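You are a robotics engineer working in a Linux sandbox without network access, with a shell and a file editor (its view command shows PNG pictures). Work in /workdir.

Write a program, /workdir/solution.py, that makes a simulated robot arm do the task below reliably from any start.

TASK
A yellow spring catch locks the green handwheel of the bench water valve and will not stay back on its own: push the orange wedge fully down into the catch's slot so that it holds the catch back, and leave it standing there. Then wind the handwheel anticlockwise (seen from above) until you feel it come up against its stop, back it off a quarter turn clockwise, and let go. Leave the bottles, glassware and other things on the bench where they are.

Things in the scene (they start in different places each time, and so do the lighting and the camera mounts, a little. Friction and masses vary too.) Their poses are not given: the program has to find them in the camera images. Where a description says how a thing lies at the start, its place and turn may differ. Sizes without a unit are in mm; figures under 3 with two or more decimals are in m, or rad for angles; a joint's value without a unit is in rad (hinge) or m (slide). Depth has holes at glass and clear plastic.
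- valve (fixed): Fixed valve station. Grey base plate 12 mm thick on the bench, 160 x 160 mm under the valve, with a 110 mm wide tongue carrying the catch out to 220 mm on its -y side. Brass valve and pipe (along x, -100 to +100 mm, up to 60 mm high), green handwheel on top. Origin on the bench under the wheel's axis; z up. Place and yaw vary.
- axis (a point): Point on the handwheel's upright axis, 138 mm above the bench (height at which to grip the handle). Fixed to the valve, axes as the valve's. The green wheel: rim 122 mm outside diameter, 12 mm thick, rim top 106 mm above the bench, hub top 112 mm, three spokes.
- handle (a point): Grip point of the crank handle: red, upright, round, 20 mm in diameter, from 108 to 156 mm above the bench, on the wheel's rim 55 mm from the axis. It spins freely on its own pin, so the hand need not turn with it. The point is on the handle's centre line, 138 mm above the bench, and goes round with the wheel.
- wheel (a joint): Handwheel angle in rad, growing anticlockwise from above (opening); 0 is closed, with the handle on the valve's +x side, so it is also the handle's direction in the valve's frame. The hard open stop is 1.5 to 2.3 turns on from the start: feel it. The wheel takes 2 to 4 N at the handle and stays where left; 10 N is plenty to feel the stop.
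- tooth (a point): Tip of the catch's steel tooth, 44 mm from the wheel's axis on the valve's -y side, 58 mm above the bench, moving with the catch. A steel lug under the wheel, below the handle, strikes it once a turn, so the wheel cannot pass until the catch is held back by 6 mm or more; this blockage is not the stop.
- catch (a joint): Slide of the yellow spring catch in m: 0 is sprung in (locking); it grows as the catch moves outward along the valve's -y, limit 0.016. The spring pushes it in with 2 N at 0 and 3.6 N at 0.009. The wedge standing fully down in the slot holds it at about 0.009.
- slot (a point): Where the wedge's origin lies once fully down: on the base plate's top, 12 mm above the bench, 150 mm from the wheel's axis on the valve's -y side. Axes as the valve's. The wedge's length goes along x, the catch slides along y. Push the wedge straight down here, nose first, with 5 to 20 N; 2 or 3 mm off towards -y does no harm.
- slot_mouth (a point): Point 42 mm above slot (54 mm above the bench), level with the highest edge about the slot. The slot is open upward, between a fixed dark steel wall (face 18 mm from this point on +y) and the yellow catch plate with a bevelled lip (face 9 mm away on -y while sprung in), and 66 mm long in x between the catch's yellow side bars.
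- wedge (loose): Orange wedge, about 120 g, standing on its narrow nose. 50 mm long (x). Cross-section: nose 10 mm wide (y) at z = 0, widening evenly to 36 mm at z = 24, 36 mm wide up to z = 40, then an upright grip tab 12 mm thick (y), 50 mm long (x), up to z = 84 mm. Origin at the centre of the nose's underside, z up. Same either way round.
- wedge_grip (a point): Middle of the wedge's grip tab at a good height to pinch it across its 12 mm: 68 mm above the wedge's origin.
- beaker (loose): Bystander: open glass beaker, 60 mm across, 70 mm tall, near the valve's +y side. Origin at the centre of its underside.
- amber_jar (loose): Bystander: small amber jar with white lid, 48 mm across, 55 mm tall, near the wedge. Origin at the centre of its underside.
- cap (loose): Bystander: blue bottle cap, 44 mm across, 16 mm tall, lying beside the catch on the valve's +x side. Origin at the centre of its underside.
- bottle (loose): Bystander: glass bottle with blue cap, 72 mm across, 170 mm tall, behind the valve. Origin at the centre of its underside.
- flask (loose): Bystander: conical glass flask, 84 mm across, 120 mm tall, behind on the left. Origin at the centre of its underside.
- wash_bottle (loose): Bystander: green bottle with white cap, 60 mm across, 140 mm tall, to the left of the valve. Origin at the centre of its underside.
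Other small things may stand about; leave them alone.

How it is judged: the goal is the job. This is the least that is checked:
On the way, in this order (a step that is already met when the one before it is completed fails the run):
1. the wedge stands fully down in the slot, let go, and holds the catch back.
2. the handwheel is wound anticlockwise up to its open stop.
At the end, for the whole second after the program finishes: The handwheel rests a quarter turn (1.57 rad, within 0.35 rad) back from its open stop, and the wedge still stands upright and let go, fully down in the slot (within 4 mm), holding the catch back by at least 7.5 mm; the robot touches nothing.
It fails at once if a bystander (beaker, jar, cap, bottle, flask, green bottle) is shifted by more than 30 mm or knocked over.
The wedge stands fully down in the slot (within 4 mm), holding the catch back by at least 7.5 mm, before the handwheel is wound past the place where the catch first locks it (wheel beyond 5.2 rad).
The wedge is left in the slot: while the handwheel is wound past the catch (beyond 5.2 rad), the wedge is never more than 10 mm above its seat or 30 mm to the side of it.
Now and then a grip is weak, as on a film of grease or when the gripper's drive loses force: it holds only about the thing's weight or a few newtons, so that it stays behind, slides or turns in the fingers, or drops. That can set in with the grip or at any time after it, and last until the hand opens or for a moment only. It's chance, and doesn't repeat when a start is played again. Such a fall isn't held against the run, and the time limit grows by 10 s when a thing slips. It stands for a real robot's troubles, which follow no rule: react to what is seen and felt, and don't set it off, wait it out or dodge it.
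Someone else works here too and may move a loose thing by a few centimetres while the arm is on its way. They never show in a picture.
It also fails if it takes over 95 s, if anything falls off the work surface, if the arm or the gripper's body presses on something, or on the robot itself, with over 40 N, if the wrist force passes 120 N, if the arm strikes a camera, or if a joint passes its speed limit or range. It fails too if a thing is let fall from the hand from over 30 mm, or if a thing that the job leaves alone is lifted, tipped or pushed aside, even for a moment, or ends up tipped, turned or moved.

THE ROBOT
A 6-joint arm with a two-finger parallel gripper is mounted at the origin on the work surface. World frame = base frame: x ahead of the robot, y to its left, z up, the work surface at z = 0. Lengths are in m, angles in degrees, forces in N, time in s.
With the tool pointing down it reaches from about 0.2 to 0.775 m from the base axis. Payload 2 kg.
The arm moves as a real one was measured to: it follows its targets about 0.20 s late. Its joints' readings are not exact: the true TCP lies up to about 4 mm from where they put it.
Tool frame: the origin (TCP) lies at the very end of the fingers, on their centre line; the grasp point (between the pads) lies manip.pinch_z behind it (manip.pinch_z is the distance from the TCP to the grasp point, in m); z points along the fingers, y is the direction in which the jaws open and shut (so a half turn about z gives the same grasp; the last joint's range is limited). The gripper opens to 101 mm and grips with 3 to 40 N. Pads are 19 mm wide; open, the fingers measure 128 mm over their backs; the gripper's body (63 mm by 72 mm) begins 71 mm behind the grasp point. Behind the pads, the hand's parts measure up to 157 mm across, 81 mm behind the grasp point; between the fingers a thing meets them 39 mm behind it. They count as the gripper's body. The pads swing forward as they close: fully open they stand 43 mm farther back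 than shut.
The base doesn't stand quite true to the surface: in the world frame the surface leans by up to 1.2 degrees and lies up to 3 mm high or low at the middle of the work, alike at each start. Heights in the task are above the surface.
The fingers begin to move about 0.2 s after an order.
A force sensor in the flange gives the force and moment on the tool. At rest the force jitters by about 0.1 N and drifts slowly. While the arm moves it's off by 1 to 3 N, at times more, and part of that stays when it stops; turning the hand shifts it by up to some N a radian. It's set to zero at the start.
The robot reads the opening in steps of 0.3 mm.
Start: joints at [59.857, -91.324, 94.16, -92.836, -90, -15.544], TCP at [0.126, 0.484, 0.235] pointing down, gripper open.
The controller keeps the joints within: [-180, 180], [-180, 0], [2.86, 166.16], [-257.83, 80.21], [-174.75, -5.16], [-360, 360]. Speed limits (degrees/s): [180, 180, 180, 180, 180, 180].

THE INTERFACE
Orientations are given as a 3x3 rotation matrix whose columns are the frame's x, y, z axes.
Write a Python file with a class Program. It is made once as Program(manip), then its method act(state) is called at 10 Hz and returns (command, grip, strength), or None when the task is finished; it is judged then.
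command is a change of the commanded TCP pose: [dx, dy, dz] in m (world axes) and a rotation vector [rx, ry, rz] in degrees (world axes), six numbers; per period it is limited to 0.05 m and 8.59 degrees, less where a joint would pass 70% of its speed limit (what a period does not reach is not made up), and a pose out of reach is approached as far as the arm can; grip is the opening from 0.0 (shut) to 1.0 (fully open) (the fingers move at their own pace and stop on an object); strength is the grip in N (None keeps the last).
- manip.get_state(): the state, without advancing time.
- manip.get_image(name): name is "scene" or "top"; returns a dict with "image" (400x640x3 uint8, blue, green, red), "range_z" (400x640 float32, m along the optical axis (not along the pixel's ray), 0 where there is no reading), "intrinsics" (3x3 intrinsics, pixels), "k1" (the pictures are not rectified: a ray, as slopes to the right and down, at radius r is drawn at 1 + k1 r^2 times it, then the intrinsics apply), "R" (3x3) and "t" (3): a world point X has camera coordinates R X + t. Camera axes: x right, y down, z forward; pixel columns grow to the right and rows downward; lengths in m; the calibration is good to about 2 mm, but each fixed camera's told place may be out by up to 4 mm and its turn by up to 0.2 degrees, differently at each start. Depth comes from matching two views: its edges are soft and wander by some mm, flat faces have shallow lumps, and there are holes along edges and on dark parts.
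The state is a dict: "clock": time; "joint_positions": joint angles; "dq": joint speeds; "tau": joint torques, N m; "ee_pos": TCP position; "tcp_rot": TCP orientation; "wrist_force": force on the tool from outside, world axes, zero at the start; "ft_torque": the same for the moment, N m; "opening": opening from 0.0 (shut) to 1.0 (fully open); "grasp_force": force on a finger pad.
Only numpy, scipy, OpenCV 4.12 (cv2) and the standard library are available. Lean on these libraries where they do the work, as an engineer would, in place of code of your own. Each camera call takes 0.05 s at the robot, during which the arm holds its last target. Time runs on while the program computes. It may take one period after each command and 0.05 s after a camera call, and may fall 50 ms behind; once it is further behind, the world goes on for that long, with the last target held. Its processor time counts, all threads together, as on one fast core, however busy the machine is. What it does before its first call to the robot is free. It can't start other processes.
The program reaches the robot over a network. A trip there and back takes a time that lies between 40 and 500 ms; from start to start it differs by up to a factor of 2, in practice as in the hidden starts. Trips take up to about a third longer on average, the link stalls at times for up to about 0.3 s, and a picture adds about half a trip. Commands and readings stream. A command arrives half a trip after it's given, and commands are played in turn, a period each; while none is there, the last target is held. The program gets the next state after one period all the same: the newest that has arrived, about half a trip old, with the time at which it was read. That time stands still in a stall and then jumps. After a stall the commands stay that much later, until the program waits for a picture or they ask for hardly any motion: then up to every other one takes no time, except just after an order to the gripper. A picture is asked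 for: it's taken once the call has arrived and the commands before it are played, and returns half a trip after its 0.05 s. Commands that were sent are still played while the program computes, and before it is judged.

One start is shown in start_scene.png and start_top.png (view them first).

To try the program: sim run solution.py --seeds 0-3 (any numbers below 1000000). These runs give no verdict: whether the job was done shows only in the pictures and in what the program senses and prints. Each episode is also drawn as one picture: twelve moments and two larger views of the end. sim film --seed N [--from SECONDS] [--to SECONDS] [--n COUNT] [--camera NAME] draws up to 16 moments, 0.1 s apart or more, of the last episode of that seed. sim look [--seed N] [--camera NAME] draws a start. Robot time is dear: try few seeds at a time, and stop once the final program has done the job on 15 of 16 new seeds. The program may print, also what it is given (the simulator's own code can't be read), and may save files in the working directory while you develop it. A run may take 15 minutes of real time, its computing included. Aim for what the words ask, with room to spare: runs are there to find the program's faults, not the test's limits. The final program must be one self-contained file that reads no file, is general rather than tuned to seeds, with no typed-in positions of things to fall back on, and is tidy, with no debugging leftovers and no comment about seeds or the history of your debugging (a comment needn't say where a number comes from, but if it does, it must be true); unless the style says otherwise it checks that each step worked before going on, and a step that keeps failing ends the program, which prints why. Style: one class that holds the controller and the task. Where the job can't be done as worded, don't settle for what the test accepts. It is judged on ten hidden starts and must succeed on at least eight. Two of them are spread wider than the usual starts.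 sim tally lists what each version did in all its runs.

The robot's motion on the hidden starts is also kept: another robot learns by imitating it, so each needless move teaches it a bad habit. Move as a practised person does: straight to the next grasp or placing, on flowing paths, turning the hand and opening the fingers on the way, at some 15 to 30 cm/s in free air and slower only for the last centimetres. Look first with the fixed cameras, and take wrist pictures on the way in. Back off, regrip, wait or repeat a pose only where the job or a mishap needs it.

View /workdir/start_scene.png

View /workdir/start_top.png

```bash
cd /workdir; ls -la; sim --help; sim run --help; sim look --help; sim film --help; nproc; python3 -c "import matplotlib; print(matplotlib.__version__)"
```

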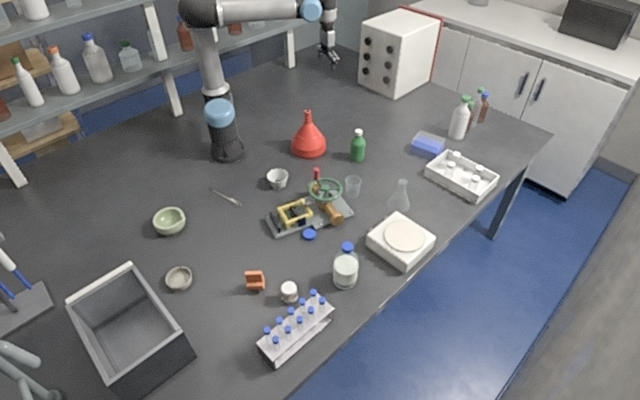

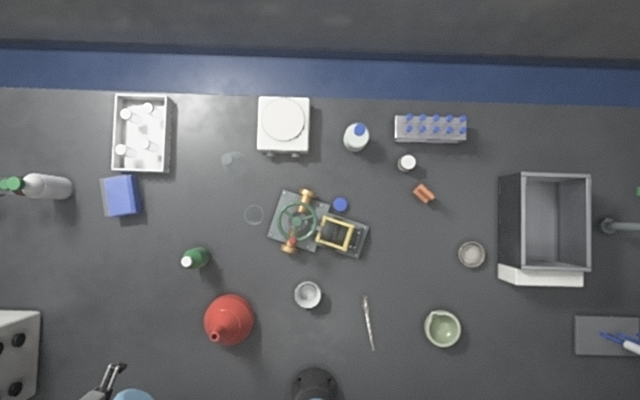

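```text
total 696
drwxr-xr-x  3 agent agent   4096 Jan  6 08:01 .
drwxr-xr-x 23 root  root    4096 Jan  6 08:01 ..
drwxr-xr-x  2 agent agent   4096 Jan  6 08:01 pics
-rw-r--r--  1 agent agent 373504 Jan  1  1970 start_scene.png
-rw-r--r--  1 agent agent 319503 Jan  1  1970 start_top.png
usage: sim [-h] {run,look,film,tally} ...

positional arguments:
  {run,look,film,tally}

options:
  -h, --help            show this help message and exit
usage: sim run [-h] [--seeds SEEDS] [--film] program

positional arguments:
  program

options:
  -h, --help     show this help message and exit
  --seeds SEEDS
  --film
usage: sim look [-h] [--seed SEED] [--camera CAMERA]

options:
  -h, --help       show this help message and exit
  --seed SEED
  --camera CAMERA
usage: sim film [-h] [--seed SEED] [--from START] [--to STOP] [--n N]
                [--camera CAMERA]

options:
  -h, --help       show this help message and exit
  --seed SEED
  --from START
  --to STOP
  --n N
  --camera CAMERA
4
Traceback (most recent call last):
  File "<string>", line 1, in <module>
    import matplotlib; print(matplotlib.__version__)
    ^^^^^^^^^^^^^^^^^
ModuleNotFoundError: No module named 'matplotlib'
```

```bash
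cd /workdir; mkdir -p data; cat > probe.py <<'E'
import numpy as np, pickle, time, os
class Program:
    def __init__(s, manip):
        s.m=manip
        print([a for a in dir(manip) if not a.startswith('_')], manip.pinch_z)
        st=manip.get_state(); print(st)
        d={'st':st}
        for i in range(2):
            for n in('top','scene'):
                d[n+str(i)]=manip.get_image(n); print(manip.get_state()['clock'])
        k=len(os.listdir('/workdir/data'))
        pickle.dump(d,open('/workdir/data/s%02d.pkl'%k,'wb'))
        for n in ('top0','scene0'):
            print({a:b for a,b in d[n].items() if a not in('image','range_z')})
    def act(s,st): return None
E
sim run probe.py --seeds 0-0; ls data pics
```

```text
seed 0: ran (1.97 s)
  peaks (forces smoothed over 0.04 s; joint_speed as a share of its limit): {'wrist_N': 0.03, 'joint_speed': 0.0}
  printed:
    ['PlanningError', 'get_image', 'get_state', 'pinch_z'] 0.015
    {'clock': 0.0, 'joint_positions': array([ 59.85529658, -91.32443052,  94.16263425, -92.835664  ,
           -90.00021046, -15.54824109]), 'dq': array([ 0.07600114, -0.05430296, -0.12143872, -0.03890756, -0.12891312,
            0.00897357]), 'tau': array([-1.54870744e-01, -2.17507348e+01, -2.24913033e+01, -2.41825815e+00,
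           -2.57298625e-02,  1.13672225e-02]), 'ee_pos': array([0.12601654, 0.48383072, 0.23497486]), 'tcp_rot': array([[ 2.52009607e-01,  9.67724732e-01, -1.90838375e-05],
           [ 9.67724732e-01, -2.52009608e-01, -4.01766640e-05],
           [-4.36892618e-05, -8.34299621e-06, -9.99999999e-01]]), 'wrist_force': array([0., 0., 0.]), 'ft_torque': array([-7.9998681e-05, -1.1256070e-03,  6.8089138e-04]), 'grasp_force': 0.0, 'opening': 0.9988690476190476}
    0.125
    0.2667
    0.4667
    0.625
    {'intrinsics': array([[387.25230682,   0.        , 323.83121961],
           [  0.        , 387.25230682, 196.19657621],
           [  0.        ,   0.        ,   1.        ]]), 'k1': 0.0008396352843544701, 'R': array([[-0.00595908, -0.99994656, -0.00844738],
           [-0.99845827,  0.00641599, -0.05513538],
           [ 0.05518663,  0.0081058 , -0.99844315]]), 't': array([-0.021846  ,  0.6144254 ,  1.21362308])}
    {'intrinsics': array([[384.31358905,   0.        , 316.95779218],
           [  0.        , 384.31358905, 201.14430244],
           [  0.        ,   0.        ,   1.        ]]), 'k1': -0.07350007925599213, 'R': array([[ 0.68046234,  0.73277025,  0.00433244],
           [ 0.53004976, -0.48811318, -0.69339222],
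           [-0.50598247,  0.4741237 , -0.72054734]]), 't': array([-0.39892067, -0.25199074,  1.68029074])}
1 run
data:
s00.pkl

pics:
```

```bash
cd /workdir; sim run probe.py --seeds 1-9 | grep -E "seed|^    [0-9]"; cat > v.py <<'E'
import pickle,cv2,numpy as np,sys
d=pickle.load(open('data/s00.pkl','rb'))
def cloud(f):
    K=f['intrinsics'];v,u=np.mgrid[:400,:640]
    x=(u-K[0,2])/K[0,0];y=(v-K[1,2])/K[1,1];xd,yd=x.copy(),y.copy()
    for i in range(8):
        s=1+f['k1']*(x*x+y*y);x=xd/s;y=yd/s
    z=f['range_z'];P=np.dstack([x*z,y*z,z]);return (P-f['t'])@f['R']
rows=[]
for n,(x0,y0) in(('top0',(250,150)),('scene0',(210,160))):
    f=d[n];P=cloud(f)
    a=f['image'][y0:y0+130,x0:x0+200];h=P[y0:y0+130,x0:x0+200,2]
    h=cv2.applyColorMap(np.clip((h+.01)/.17*255,0,255).astype('u1'),cv2.COLORMAP_TURBO);h[f['range_z'][y0:y0+130,x0:x0+200]==0]=0
    rows.append(np.hstack([cv2.resize(a,None,fx=5,fy=5,interpolation=cv2.INTER_CUBIC),cv2.resize(h,None,fx=5,fy=5,interpolation=0)]))
cv2.imwrite('v.png',np.vstack(rows))
print(np.abs(d['top0']['image'].astype(int)-d['top1']['image']).mean(),np.median(np.abs(d['top0']['range_z']-d['top1']['range_z'])))
E
python3 v.py; ls pics
```

View /workdir/v.png

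```text
seed 1: ran (1.8 s)
    0.1
    0.2333
    0.3583
    0.475
seed 2: ran (1.94 s)
    0.2167
    0.35
    0.4833
    0.6167
seed 3: ran (1.87 s)
    0.1167
    0.2583
    0.4083
    0.55
seed 4: ran (1.81 s)
    0.1
    0.225
    0.3583
    0.4833
seed 5: ran (2.23 s, 0.07 s of it while the program computed)
    0.1167
    0.4917
    0.6833
    0.8833
seed 6: ran (1.92 s, 0.1 s of it while the program computed)
    0.175
    0.3333
    0.4583
    0.5917
seed 7: ran (1.97 s)
    0.125
    0.3167
    0.4667
    0.6333
seed 8: ran (1.96 s)
    0.1333
    0.2833
    0.4583
    0.625
seed 9: ran (1.91 s)
    0.1083
    0.275
    0.4167
    0.575
2.1298385416666665 0.0028803945
```

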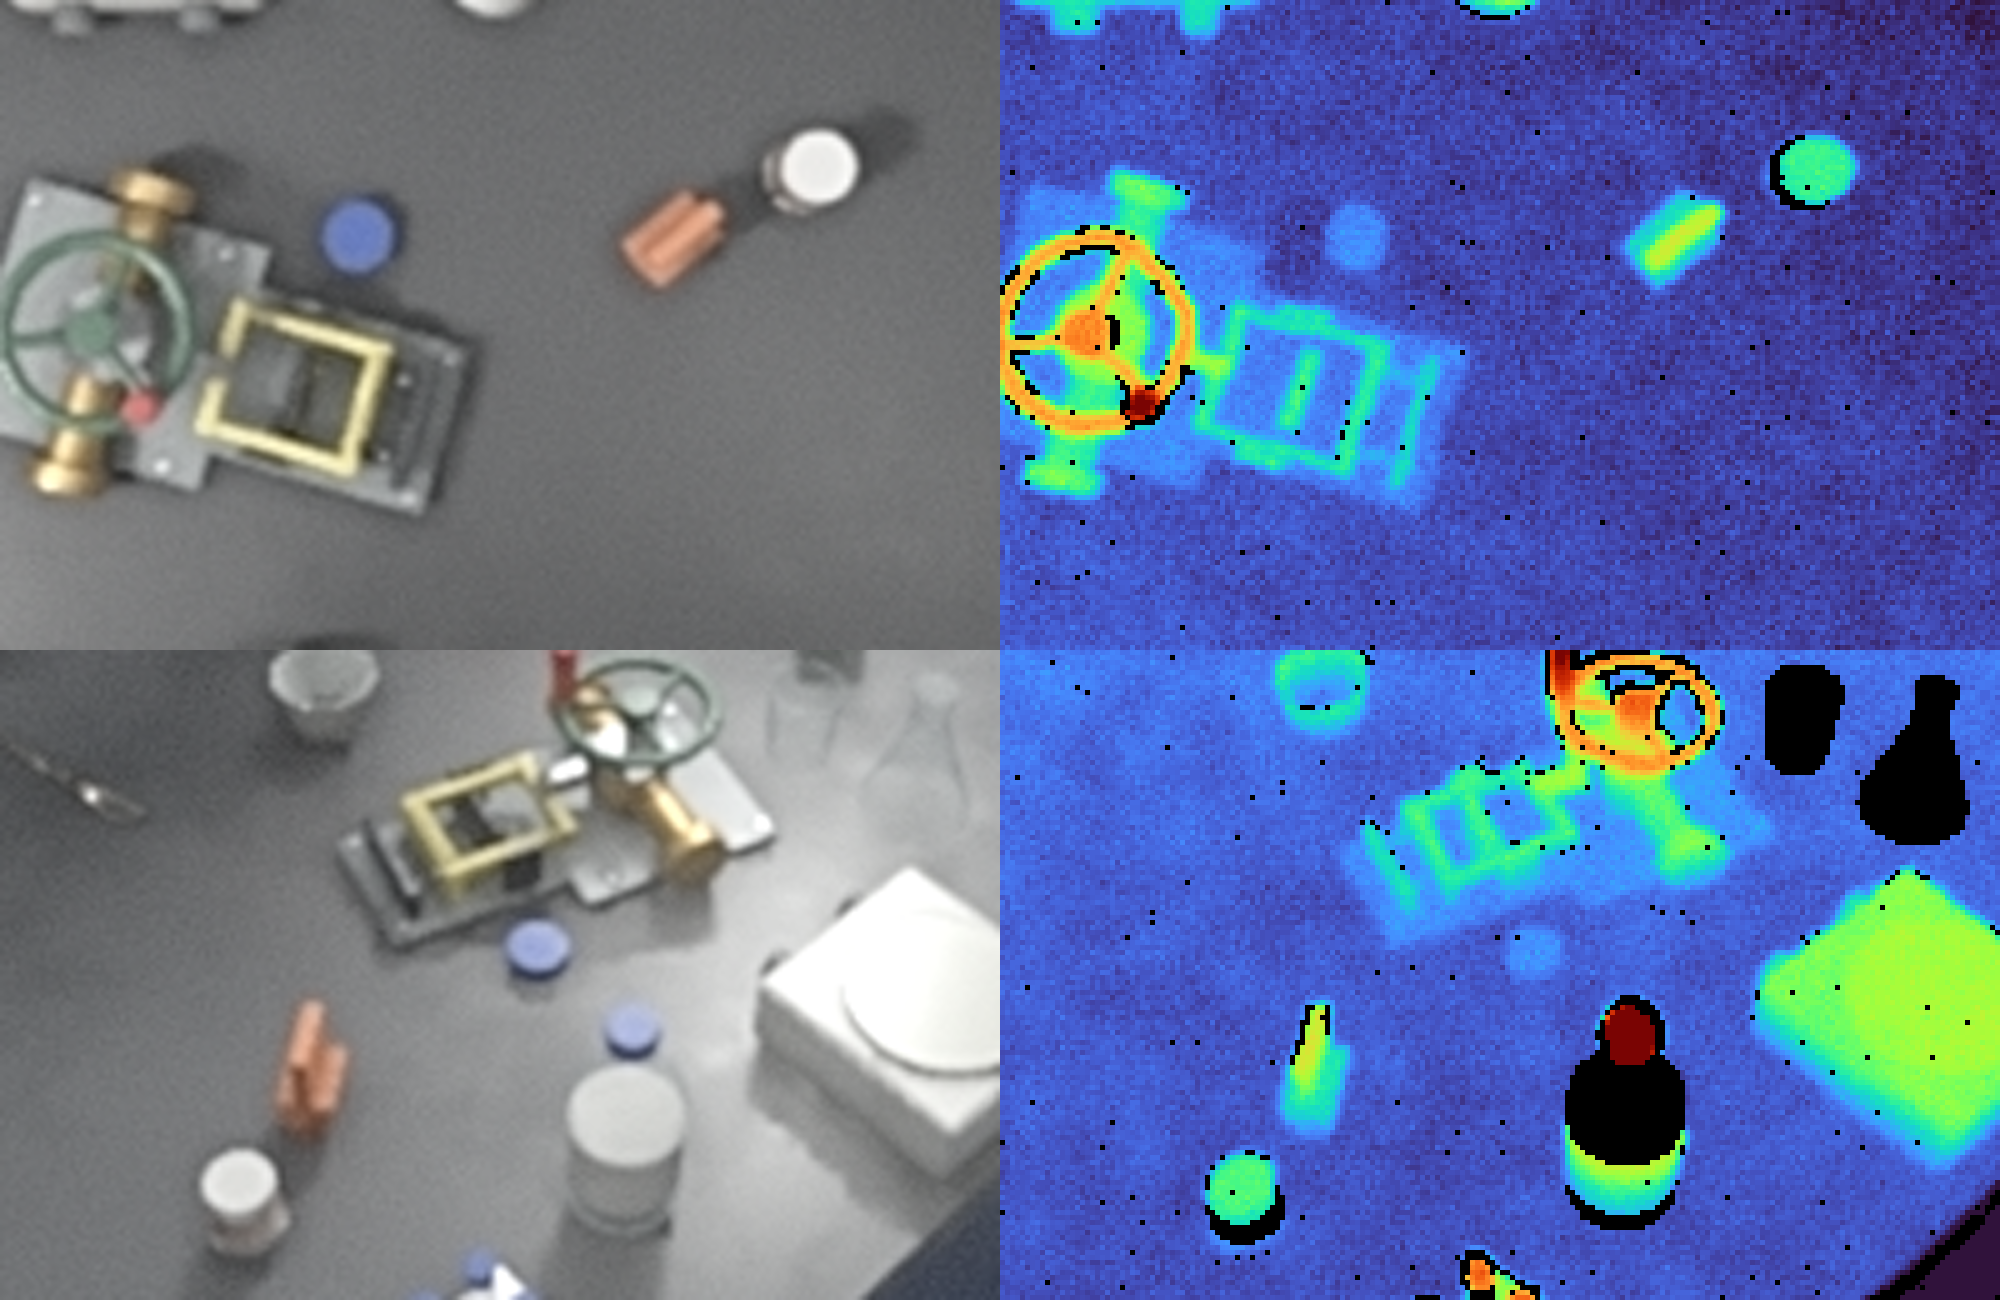

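```bash
cd /workdir; cat > v2.py <<'E'
import pickle,cv2,numpy as np,sys
T=[];S=[]
for k in range(1,10):
    d=pickle.load(open('data/s%02d.pkl'%k,'rb'))
    T.append(cv2.resize(d['top0']['image'][90:350,160:500],None,fx=2,fy=2,interpolation=cv2.INTER_CUBIC))
    S.append(cv2.resize(d['scene0']['image'][90:350,140:480],None,fx=2,fy=2,interpolation=cv2.INTER_CUBIC))
    print([(-d[n]['R'].T@d[n]['t']).round(3) for n in('top0','scene0')],d['top0']['k1'])
cv2.imwrite('v.png',np.vstack([np.hstack(T[i:i+3]) for i in(0,3,6)]))
cv2.imwrite('v2.png',np.vstack([np.hstack(S[i:i+3]) for i in(0,3,6)]))
E
python3 v2.py
```

View /workdir/v.png

View /workdir/v2.png

```text
[array([ 0.532, -0.026,  1.268]), array([ 1.257, -0.649,  1.001])] 0.0008396352843544701
[array([ 0.532, -0.039,  1.272]), array([ 1.271, -0.613,  1.025])] 0.0008396352843544701
[array([ 0.554, -0.025,  1.273]), array([ 1.274, -0.639,  1.026])] 0.0008396352843544701
[array([ 0.541, -0.008,  1.271]), array([ 1.275, -0.623,  1.025])] 0.0008396352843544701
[array([ 0.54 , -0.013,  1.26 ]), array([ 1.26 , -0.641,  1.024])] 0.0008396352843544701
[array([ 0.568, -0.04 ,  1.26 ]), array([ 1.256, -0.635,  1.03 ])] 0.0008396352843544701
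[array([ 0.562, -0.016,  1.262]), array([ 1.287, -0.629,  0.999])] 0.0008396352843544701
[array([ 0.529, -0.034,  1.252]), array([ 1.25 , -0.646,  1.   ])] 0.0008396352843544701
[array([ 0.54 , -0.027,  1.272]), array([ 1.264, -0.621,  1.011])] 0.0008396352843544701
```

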